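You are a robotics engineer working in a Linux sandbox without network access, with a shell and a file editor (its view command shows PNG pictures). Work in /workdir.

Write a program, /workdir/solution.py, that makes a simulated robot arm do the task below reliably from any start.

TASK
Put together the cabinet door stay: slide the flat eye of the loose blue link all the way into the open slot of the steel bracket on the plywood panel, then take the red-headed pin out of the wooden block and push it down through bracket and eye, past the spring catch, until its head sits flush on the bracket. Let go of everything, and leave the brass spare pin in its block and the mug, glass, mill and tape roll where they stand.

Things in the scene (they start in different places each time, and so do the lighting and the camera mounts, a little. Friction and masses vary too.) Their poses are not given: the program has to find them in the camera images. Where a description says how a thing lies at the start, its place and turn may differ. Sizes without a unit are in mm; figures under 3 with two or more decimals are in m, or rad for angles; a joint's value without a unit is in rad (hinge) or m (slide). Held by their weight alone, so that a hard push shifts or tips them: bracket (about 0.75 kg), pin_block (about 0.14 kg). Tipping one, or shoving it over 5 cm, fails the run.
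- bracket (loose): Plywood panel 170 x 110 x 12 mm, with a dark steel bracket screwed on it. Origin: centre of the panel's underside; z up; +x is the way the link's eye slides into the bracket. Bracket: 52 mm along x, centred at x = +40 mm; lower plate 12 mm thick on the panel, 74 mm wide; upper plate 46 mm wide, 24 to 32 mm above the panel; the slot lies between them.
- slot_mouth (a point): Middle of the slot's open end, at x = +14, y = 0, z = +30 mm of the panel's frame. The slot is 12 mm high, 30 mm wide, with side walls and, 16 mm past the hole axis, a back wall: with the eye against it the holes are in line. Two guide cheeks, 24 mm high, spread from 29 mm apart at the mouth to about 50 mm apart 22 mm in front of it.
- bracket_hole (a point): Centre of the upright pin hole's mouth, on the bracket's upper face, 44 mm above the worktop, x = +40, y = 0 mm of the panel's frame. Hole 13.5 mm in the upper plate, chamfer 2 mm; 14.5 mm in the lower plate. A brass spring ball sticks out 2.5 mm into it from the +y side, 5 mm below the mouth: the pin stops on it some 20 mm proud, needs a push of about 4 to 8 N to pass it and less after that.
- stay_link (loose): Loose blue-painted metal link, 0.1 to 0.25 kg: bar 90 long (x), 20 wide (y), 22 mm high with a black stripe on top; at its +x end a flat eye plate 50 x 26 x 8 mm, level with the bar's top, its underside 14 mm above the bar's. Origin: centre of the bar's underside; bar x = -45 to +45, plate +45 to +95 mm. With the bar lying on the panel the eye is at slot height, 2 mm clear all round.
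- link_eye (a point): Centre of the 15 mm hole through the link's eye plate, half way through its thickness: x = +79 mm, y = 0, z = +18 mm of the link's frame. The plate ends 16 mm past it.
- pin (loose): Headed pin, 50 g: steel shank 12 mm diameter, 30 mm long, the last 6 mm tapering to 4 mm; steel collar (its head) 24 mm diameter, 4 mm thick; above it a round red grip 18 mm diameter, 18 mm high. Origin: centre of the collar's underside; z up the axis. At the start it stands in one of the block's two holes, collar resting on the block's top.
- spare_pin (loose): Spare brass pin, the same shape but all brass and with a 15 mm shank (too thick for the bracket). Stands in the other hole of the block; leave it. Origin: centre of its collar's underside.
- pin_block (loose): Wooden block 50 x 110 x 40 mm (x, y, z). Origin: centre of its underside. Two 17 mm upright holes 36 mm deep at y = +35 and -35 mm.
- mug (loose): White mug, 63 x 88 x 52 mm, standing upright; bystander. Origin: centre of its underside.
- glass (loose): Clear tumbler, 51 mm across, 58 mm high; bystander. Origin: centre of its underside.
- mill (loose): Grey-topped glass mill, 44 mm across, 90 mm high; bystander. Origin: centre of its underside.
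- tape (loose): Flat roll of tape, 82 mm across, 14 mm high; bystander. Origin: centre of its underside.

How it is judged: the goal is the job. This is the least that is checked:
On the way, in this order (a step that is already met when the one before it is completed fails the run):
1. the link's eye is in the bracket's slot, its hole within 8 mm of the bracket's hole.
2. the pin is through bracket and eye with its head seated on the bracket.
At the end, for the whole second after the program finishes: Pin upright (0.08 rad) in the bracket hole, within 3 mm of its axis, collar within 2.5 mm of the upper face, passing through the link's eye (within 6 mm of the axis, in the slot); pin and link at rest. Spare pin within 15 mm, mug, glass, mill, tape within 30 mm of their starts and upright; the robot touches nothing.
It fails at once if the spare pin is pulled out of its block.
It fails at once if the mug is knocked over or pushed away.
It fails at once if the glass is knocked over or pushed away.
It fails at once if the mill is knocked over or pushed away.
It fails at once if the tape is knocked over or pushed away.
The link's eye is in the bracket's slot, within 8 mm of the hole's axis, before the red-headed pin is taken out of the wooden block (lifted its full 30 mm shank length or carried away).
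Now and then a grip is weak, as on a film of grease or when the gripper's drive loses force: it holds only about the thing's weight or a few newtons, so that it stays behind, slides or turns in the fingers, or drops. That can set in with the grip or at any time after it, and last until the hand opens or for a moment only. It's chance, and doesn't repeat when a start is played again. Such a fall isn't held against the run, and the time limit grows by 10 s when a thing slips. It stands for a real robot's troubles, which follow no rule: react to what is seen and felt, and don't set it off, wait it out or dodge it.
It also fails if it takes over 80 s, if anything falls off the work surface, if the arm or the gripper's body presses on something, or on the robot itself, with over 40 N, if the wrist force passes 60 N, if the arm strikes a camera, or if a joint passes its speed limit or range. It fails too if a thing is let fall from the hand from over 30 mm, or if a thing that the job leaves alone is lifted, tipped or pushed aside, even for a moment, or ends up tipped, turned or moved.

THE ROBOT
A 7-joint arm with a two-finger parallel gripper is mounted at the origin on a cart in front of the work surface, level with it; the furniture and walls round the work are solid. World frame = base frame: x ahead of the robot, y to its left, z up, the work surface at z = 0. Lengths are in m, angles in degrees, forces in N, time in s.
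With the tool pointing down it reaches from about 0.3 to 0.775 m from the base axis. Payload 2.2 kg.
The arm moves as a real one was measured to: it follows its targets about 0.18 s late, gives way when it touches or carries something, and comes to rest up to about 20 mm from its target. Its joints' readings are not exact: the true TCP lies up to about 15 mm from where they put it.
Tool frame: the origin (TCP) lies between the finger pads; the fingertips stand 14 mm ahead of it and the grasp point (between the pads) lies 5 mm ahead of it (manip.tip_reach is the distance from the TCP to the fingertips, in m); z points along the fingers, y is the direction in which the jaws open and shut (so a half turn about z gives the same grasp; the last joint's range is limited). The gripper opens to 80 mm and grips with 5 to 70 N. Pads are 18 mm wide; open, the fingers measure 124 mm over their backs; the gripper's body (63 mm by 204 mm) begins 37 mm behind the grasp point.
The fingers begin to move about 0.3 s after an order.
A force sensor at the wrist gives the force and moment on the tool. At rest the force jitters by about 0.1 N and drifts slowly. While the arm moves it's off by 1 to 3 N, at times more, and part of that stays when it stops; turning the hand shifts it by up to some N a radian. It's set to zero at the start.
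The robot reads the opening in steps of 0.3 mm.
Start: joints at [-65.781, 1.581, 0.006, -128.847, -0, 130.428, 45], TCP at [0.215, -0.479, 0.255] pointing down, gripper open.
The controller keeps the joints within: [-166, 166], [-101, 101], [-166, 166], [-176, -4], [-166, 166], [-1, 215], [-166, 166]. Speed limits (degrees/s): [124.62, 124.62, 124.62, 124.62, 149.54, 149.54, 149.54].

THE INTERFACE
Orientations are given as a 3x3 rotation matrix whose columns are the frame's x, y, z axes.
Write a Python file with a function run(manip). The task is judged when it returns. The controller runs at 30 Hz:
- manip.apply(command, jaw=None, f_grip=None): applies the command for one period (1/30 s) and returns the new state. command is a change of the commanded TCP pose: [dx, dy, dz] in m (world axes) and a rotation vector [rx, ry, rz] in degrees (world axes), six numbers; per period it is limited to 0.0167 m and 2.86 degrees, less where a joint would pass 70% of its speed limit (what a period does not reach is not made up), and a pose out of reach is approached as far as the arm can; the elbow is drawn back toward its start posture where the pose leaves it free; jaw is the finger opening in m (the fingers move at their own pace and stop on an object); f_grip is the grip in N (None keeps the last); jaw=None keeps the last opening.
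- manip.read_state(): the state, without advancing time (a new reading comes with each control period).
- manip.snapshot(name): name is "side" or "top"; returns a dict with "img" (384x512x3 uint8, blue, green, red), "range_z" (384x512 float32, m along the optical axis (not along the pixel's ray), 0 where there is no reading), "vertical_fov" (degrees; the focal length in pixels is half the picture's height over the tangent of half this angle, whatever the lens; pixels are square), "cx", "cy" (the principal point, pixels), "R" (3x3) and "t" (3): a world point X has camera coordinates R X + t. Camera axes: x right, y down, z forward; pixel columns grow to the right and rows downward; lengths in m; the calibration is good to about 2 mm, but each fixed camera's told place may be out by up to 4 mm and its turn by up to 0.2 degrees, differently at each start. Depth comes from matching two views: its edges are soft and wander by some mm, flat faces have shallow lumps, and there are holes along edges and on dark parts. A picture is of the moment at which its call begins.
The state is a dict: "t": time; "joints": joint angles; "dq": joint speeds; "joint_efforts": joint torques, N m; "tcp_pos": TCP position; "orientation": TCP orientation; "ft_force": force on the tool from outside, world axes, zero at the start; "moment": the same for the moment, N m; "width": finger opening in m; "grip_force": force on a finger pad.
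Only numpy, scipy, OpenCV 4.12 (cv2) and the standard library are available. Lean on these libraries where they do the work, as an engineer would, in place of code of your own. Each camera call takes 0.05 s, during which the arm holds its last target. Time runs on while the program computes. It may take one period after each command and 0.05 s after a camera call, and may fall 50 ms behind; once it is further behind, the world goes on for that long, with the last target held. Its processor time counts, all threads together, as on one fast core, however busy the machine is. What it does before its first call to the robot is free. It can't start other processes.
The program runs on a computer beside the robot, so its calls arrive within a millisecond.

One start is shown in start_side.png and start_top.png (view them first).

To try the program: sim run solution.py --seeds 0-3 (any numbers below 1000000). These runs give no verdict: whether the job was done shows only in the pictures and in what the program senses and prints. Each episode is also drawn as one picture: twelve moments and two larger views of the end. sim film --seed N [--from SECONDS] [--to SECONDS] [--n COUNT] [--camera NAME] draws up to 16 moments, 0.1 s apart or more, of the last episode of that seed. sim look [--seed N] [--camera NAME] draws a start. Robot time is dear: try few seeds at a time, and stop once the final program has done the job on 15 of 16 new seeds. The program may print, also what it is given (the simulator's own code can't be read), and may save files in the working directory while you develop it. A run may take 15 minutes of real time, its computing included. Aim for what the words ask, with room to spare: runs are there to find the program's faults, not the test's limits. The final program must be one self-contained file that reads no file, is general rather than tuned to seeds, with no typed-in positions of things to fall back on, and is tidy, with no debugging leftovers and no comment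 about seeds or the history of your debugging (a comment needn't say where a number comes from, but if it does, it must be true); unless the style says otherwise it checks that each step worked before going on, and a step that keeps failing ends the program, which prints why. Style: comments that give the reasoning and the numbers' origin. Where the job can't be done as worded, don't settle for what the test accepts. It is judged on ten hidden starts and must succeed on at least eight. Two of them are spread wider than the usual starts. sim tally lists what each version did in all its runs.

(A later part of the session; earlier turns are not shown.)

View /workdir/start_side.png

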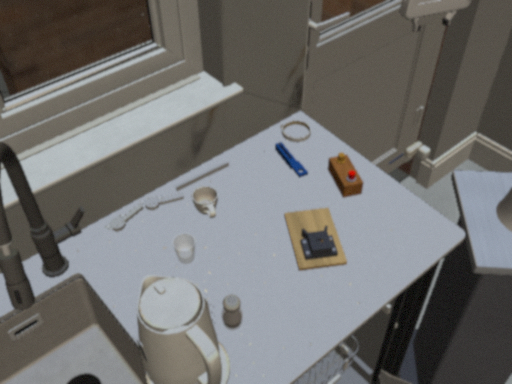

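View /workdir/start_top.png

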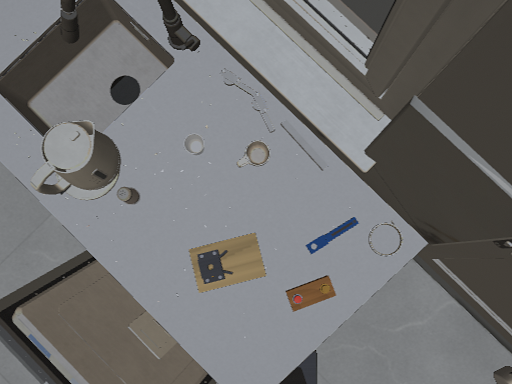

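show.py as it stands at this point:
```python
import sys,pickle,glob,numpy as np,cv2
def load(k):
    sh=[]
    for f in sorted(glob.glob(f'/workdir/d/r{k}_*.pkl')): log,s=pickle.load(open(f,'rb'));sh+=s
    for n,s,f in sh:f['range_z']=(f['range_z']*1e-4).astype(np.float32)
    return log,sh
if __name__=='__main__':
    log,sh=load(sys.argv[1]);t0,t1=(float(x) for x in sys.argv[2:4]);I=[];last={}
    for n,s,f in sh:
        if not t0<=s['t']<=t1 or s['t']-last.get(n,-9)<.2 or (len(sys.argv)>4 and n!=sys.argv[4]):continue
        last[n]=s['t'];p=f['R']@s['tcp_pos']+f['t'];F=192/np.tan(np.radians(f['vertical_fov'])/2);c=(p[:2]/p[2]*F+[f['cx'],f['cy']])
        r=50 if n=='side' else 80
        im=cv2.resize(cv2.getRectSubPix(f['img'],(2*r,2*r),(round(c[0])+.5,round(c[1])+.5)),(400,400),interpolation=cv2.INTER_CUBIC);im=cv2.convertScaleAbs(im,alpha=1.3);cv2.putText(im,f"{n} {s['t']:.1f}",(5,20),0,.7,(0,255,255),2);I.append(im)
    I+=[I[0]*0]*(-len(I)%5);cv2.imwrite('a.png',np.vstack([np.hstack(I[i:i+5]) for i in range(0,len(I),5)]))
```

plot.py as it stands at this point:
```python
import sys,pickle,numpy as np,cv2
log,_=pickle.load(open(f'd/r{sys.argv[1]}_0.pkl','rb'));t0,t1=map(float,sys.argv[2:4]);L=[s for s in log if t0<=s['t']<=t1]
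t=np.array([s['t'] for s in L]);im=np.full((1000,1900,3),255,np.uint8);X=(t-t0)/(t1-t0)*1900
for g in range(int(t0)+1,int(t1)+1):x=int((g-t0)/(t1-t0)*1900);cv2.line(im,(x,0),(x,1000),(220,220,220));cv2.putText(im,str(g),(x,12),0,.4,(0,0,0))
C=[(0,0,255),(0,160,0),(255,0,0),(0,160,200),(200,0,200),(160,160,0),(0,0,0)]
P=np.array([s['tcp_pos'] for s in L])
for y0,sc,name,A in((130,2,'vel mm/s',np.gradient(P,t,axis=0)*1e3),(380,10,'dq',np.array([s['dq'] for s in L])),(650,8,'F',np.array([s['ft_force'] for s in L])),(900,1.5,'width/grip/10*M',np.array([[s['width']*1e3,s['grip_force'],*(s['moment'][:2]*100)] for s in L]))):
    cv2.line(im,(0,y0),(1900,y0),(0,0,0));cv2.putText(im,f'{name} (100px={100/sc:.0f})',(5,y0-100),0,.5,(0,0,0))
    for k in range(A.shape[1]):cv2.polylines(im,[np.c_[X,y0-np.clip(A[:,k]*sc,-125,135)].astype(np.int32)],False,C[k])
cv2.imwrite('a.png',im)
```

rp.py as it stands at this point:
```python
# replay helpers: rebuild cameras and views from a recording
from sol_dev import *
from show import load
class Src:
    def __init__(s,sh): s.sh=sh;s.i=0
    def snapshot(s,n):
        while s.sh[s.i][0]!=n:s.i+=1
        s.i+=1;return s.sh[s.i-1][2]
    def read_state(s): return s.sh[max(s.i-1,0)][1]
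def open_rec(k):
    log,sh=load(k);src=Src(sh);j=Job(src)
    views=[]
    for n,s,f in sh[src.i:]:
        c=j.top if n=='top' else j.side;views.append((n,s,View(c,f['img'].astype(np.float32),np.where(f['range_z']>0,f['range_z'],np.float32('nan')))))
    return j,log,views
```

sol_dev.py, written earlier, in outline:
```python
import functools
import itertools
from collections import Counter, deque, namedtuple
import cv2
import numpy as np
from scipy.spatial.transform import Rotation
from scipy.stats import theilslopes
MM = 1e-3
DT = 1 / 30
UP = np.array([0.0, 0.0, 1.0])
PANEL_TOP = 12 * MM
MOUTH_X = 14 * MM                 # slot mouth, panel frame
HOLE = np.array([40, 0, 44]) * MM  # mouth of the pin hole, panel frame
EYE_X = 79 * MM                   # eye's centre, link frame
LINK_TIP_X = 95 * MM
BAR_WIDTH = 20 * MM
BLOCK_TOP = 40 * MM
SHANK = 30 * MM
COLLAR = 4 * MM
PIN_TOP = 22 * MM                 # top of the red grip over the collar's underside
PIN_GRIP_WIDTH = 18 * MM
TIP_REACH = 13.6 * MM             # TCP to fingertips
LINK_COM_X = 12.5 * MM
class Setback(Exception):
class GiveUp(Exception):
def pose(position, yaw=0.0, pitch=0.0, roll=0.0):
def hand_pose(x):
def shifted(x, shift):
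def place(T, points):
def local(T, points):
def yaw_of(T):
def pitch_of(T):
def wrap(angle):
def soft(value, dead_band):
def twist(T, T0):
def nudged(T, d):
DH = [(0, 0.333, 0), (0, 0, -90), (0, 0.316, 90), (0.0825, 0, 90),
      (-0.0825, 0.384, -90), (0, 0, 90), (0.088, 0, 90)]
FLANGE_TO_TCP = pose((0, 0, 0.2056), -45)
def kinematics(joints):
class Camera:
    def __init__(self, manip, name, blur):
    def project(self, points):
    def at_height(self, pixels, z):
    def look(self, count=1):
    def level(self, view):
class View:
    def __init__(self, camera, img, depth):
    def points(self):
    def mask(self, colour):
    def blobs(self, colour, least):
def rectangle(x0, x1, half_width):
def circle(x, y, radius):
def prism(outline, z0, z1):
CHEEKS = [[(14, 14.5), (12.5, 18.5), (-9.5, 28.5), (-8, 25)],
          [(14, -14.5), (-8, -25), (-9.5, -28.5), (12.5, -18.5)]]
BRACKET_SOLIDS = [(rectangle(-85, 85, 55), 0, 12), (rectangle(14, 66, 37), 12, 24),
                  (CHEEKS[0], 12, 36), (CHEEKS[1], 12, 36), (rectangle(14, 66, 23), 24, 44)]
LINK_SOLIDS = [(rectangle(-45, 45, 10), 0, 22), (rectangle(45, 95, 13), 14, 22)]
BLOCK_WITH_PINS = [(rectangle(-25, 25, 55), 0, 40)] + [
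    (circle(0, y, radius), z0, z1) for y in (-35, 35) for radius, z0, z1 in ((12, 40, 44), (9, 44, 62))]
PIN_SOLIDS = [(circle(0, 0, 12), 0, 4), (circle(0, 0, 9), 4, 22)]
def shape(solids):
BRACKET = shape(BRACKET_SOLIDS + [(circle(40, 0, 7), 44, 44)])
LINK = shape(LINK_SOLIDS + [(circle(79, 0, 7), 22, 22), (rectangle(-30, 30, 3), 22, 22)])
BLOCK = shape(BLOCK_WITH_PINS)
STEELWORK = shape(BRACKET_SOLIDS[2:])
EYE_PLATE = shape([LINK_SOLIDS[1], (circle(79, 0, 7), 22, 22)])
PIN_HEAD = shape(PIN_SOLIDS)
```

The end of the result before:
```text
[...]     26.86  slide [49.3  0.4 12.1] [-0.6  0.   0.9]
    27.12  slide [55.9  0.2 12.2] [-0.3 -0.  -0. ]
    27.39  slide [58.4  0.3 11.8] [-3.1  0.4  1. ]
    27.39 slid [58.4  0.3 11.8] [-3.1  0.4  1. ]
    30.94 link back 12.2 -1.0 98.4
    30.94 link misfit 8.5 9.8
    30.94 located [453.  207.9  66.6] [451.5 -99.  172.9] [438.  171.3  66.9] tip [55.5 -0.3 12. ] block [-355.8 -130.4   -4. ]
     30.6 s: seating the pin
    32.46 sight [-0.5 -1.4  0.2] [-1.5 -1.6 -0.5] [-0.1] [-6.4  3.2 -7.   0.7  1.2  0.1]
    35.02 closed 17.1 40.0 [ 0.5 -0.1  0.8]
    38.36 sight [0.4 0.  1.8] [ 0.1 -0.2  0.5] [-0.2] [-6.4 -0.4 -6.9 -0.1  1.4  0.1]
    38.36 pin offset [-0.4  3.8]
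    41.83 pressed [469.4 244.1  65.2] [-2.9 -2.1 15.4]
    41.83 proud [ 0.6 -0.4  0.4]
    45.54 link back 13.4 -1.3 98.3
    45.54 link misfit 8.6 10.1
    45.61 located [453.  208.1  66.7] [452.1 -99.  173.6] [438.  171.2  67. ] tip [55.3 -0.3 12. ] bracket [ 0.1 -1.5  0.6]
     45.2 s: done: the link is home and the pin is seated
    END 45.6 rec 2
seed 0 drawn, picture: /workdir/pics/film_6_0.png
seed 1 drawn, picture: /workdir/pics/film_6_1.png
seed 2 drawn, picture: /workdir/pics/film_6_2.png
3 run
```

```bash
cd /workdir; python3 show.py 3 15 62 side; cp a.png b.png; python3 plot.py 3 48 61; sim tally | tail -4
```

View /workdir/b.png

View /workdir/a.png

```bash
cd /workdir; sim film --seed 0 --from 20 --to 26 --n 12
```

```text
version 2, exp1.py: 1 runs, on seeds 0; peak wrist force 8 N, highest fall 0 mm, largest shift of a thing to be left alone 0 mm
version 3, sol_dev.py: 1 runs, on seeds 5; peak wrist force 18 N, highest fall 0 mm, largest shift of a thing to be left alone 0 mm
version 4, sol_dev.py: 3 runs, on seeds 0-2; peak wrist force 17 N, highest fall 0 mm, largest shift of a thing to be left alone 2 mm
The program as it stands hasn't run.
```

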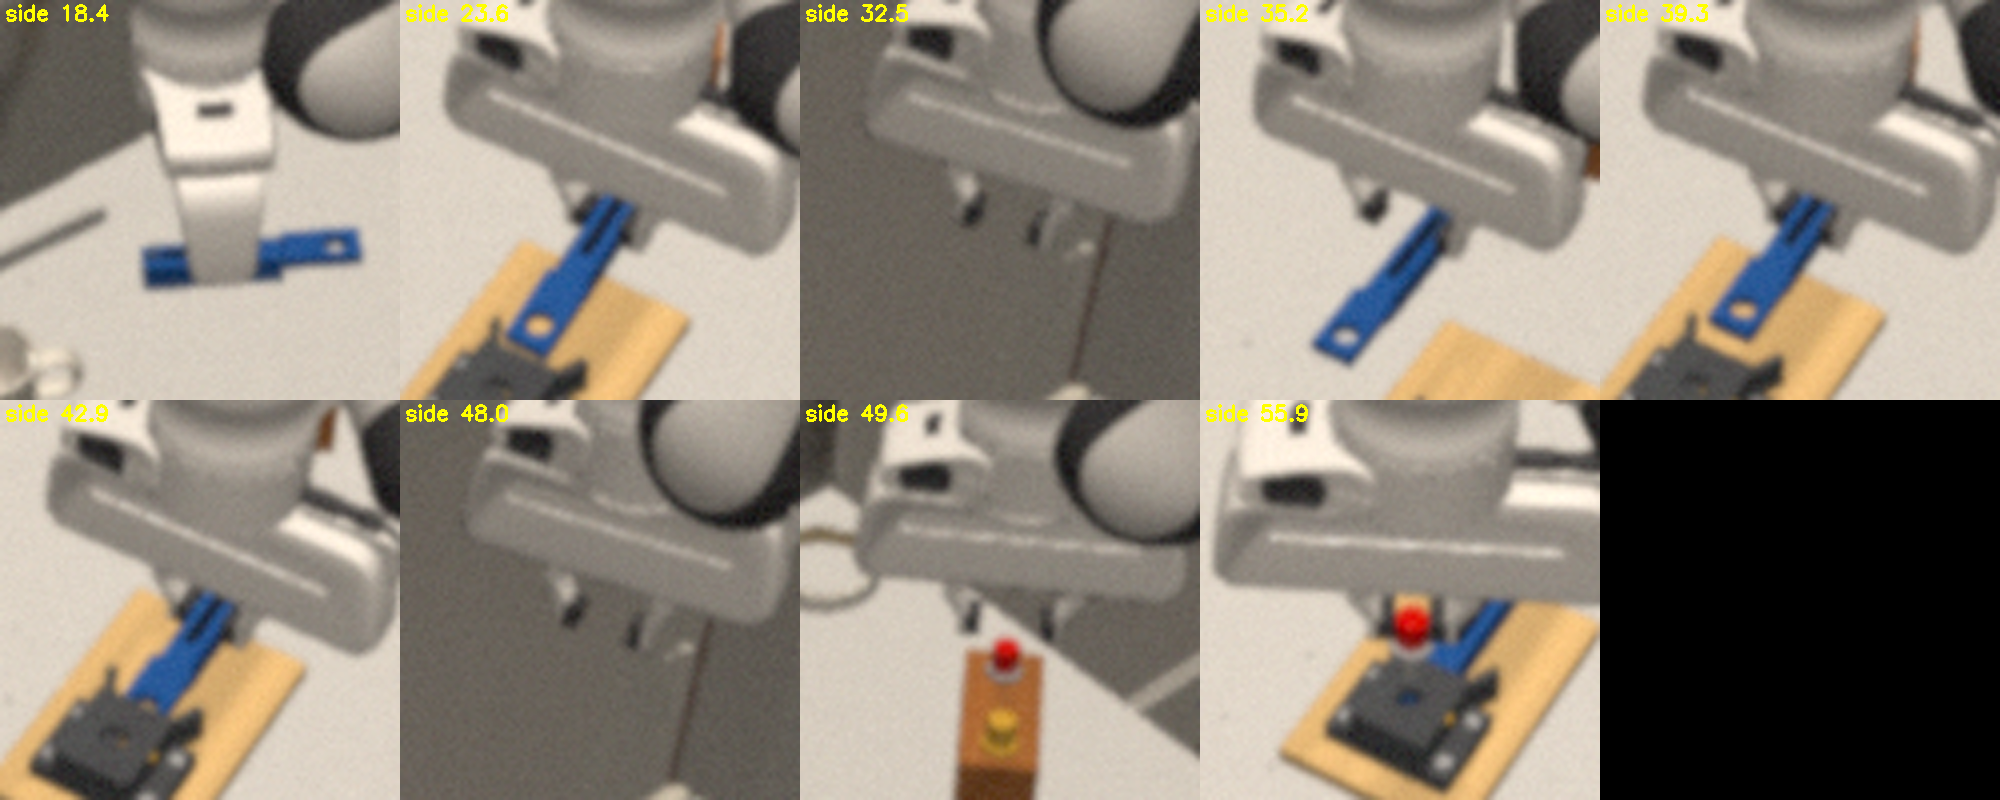

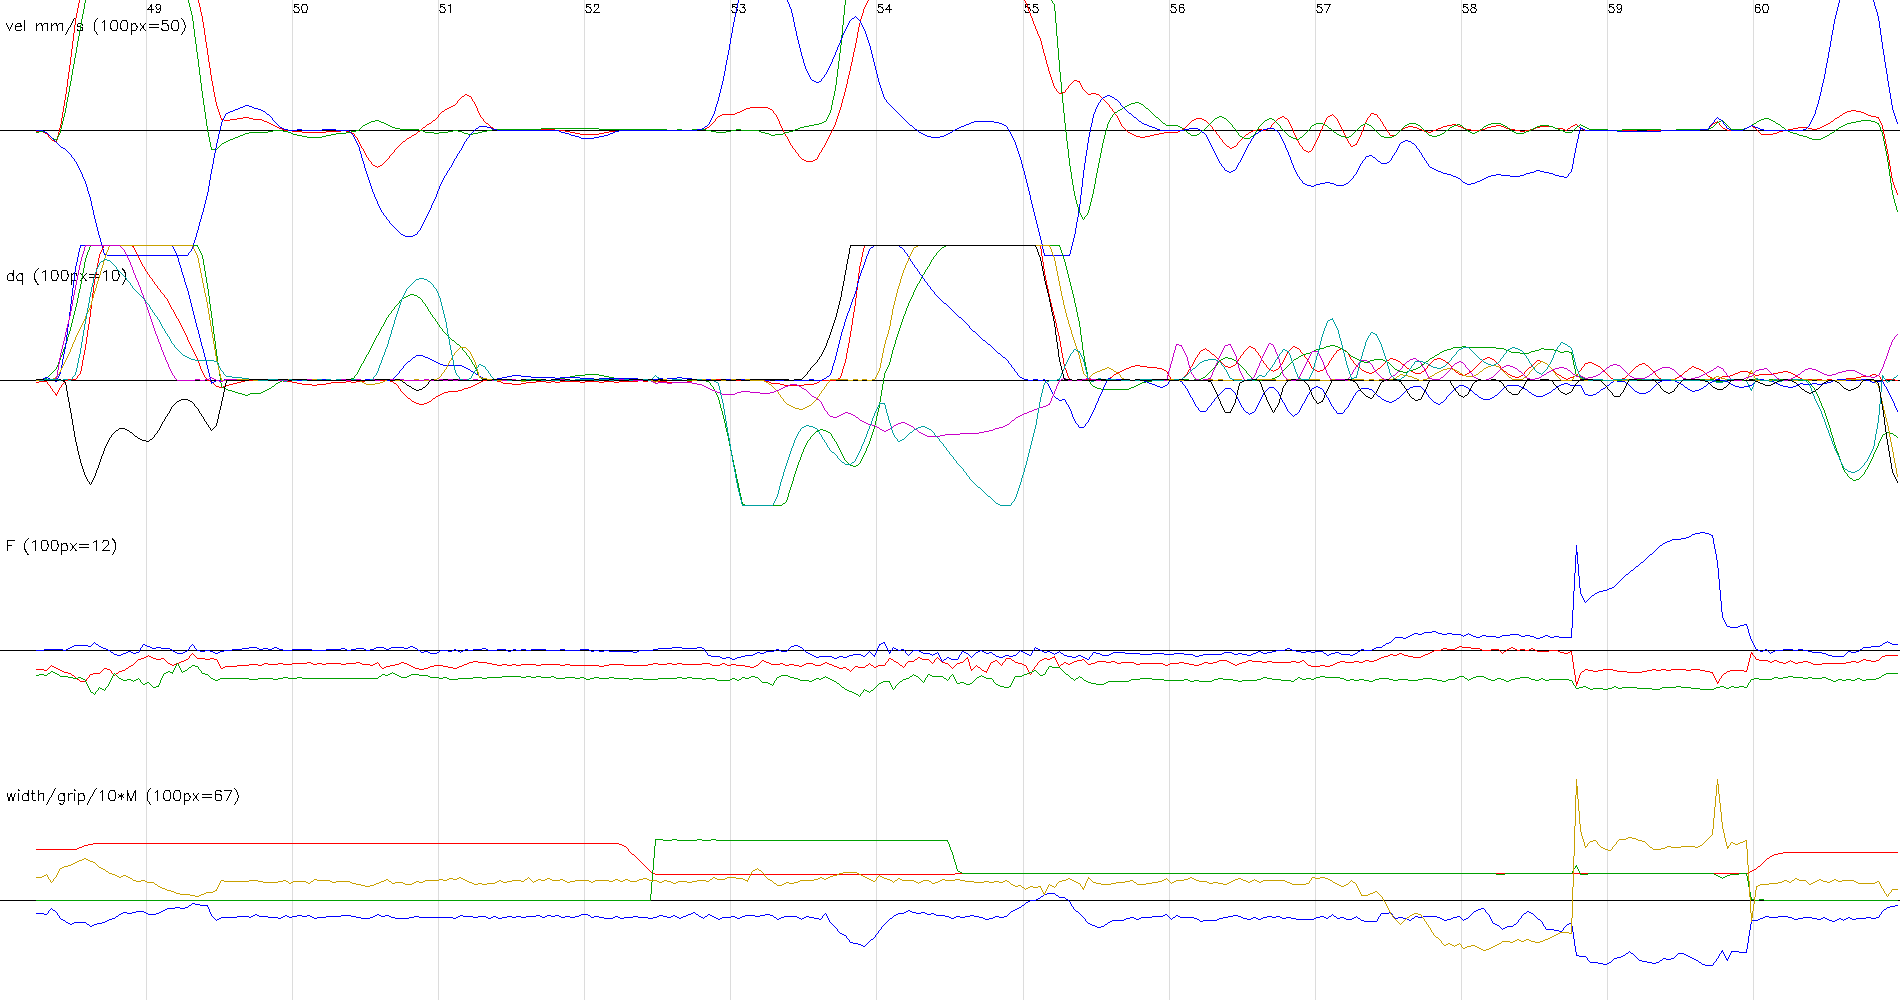

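```text
picture: /workdir/pics/part_0_0.png
```

View /workdir/pics/part_0_0.png

```bash
cd /workdir; cat > grips.py <<'E'
import sys,pickle,numpy as np
for k in sys.argv[1:]:
    log,_=pickle.load(open(f'd/r{k}_0.pkl','rb'));prev=None;out=[]
    for s in log:
        if s['jaw']==0:
            c=(s['grip_force'],s['width']*1e3)
            if s['grip_force']>0 or prev is not None:
                if prev is None or abs(c[0]-prev[0])>4 or abs(c[1]-prev[1])>.7:out.append(f"{s['t']:.2f}:{c[0]:.1f}N/{c[1]:.1f}");prev=c
        elif prev is not None: prev=None;out.append('|')
    print(k,*out)
E
python3 grips.py 0 1 2 3; python3 plot.py 3 20 26
cat > t12.py <<'E'
from rp import *
import sol_dev as S,sys
S.DBG=lambda *a:None
I=[]
for k in sys.argv[1:]:
    j,log,V=open_rec(k)
    for n,s,v in [('side',dict(t=0,width=1,tcp_pos=j.pin[:3,3]),View(j.side,*(lambda f:(f['img'].astype(np.float32),f['range_z']))(load(k)[1][7][2])))]+V:
        if n!='side' or not(abs(s['width']-.0172)<.001 or s['t']==0):continue
        px=np.argwhere(v.mask('red'))[:,::-1];c=j.side.project(s['tcp_pos']);px=px[np.linalg.norm(px-c,axis=1)<25];c=px.mean(0).round().astype(int)
        b,g,r=cv2.split(v.img/j.side.white);w=np.s_[c[1]-16:c[1]+20,c[0]-14:c[0]+14]
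        I.append(np.vstack([v.img[w]*1.3,cv2.cvtColor((r-2*g+b)[w]*250,8),cv2.cvtColor(((r-g)/(r+.1))[w]*250,8)]))
cv2.imwrite('b.png',cv2.resize(np.clip(np.hstack(I),0,255).astype(np.uint8),None,fx=7,fy=7,interpolation=0))
E
python3 t12.py 0 1 2 3
```

View /workdir/b.png

View /workdir/a.png

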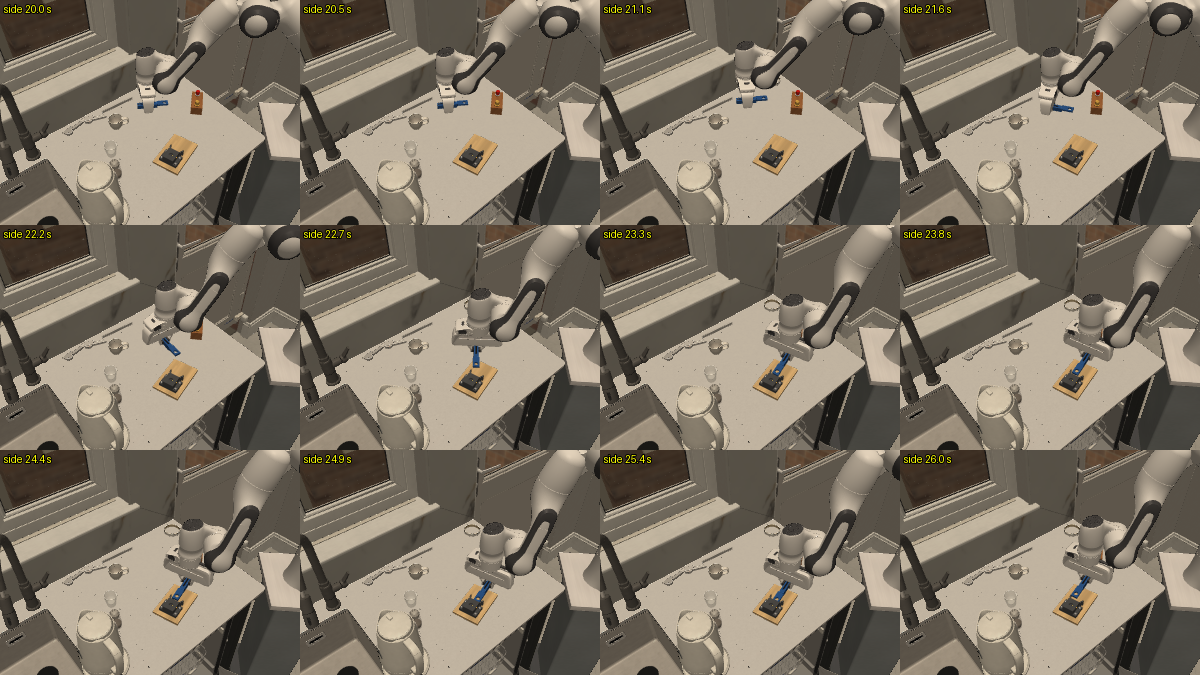

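```text
0 7.25:50.0N/19.5 | 19.59:40.0N/17.1 |
1 7.38:0.0N/24.4 7.41:0.2N/20.9 7.44:49.9N/19.5 | 23.88:40.0N/17.1 |
2 7.68:0.2N/61.0 7.72:0.1N/57.7 7.75:0.1N/54.5 7.78:0.1N/50.9 7.82:0.1N/47.7 7.85:0.1N/44.4 7.88:0.1N/40.9 7.92:0.1N/37.7 7.95:0.1N/34.4 7.98:0.1N/30.9 8.02:0.1N/27.6 8.05:0.1N/24.4 8.08:46.2N/22.0 | 21.31:0.0N/20.9 21.34:50.0N/19.8 | 34.89:0.0N/19.0 34.92:40.0N/17.1 |
3 7.64:1.2N/61.0 7.67:0.3N/57.7 7.71:0.2N/54.5 7.74:0.2N/50.9 7.78:0.2N/47.7 7.81:0.2N/44.4 7.84:0.2N/40.9 7.88:0.2N/37.7 7.91:0.2N/34.4 7.94:0.2N/30.9 7.97:0.2N/27.6 8.01:0.2N/24.4 8.04:0.2N/21.1 8.07:49.9N/19.8 | 20.22:0.0N/20.9 20.25:49.9N/19.8 22.98:21.8N/19.8 23.02:13.8N/19.8 23.05:50.1N/19.8 27.95:5.0N/20.1 | 37.02:0.6N/24.4 37.06:0.2N/20.9 37.09:50.0N/19.8 | 52.48:40.0N/17.1 54.52:31.1N/17.1 54.55:20.0N/17.3 |
```

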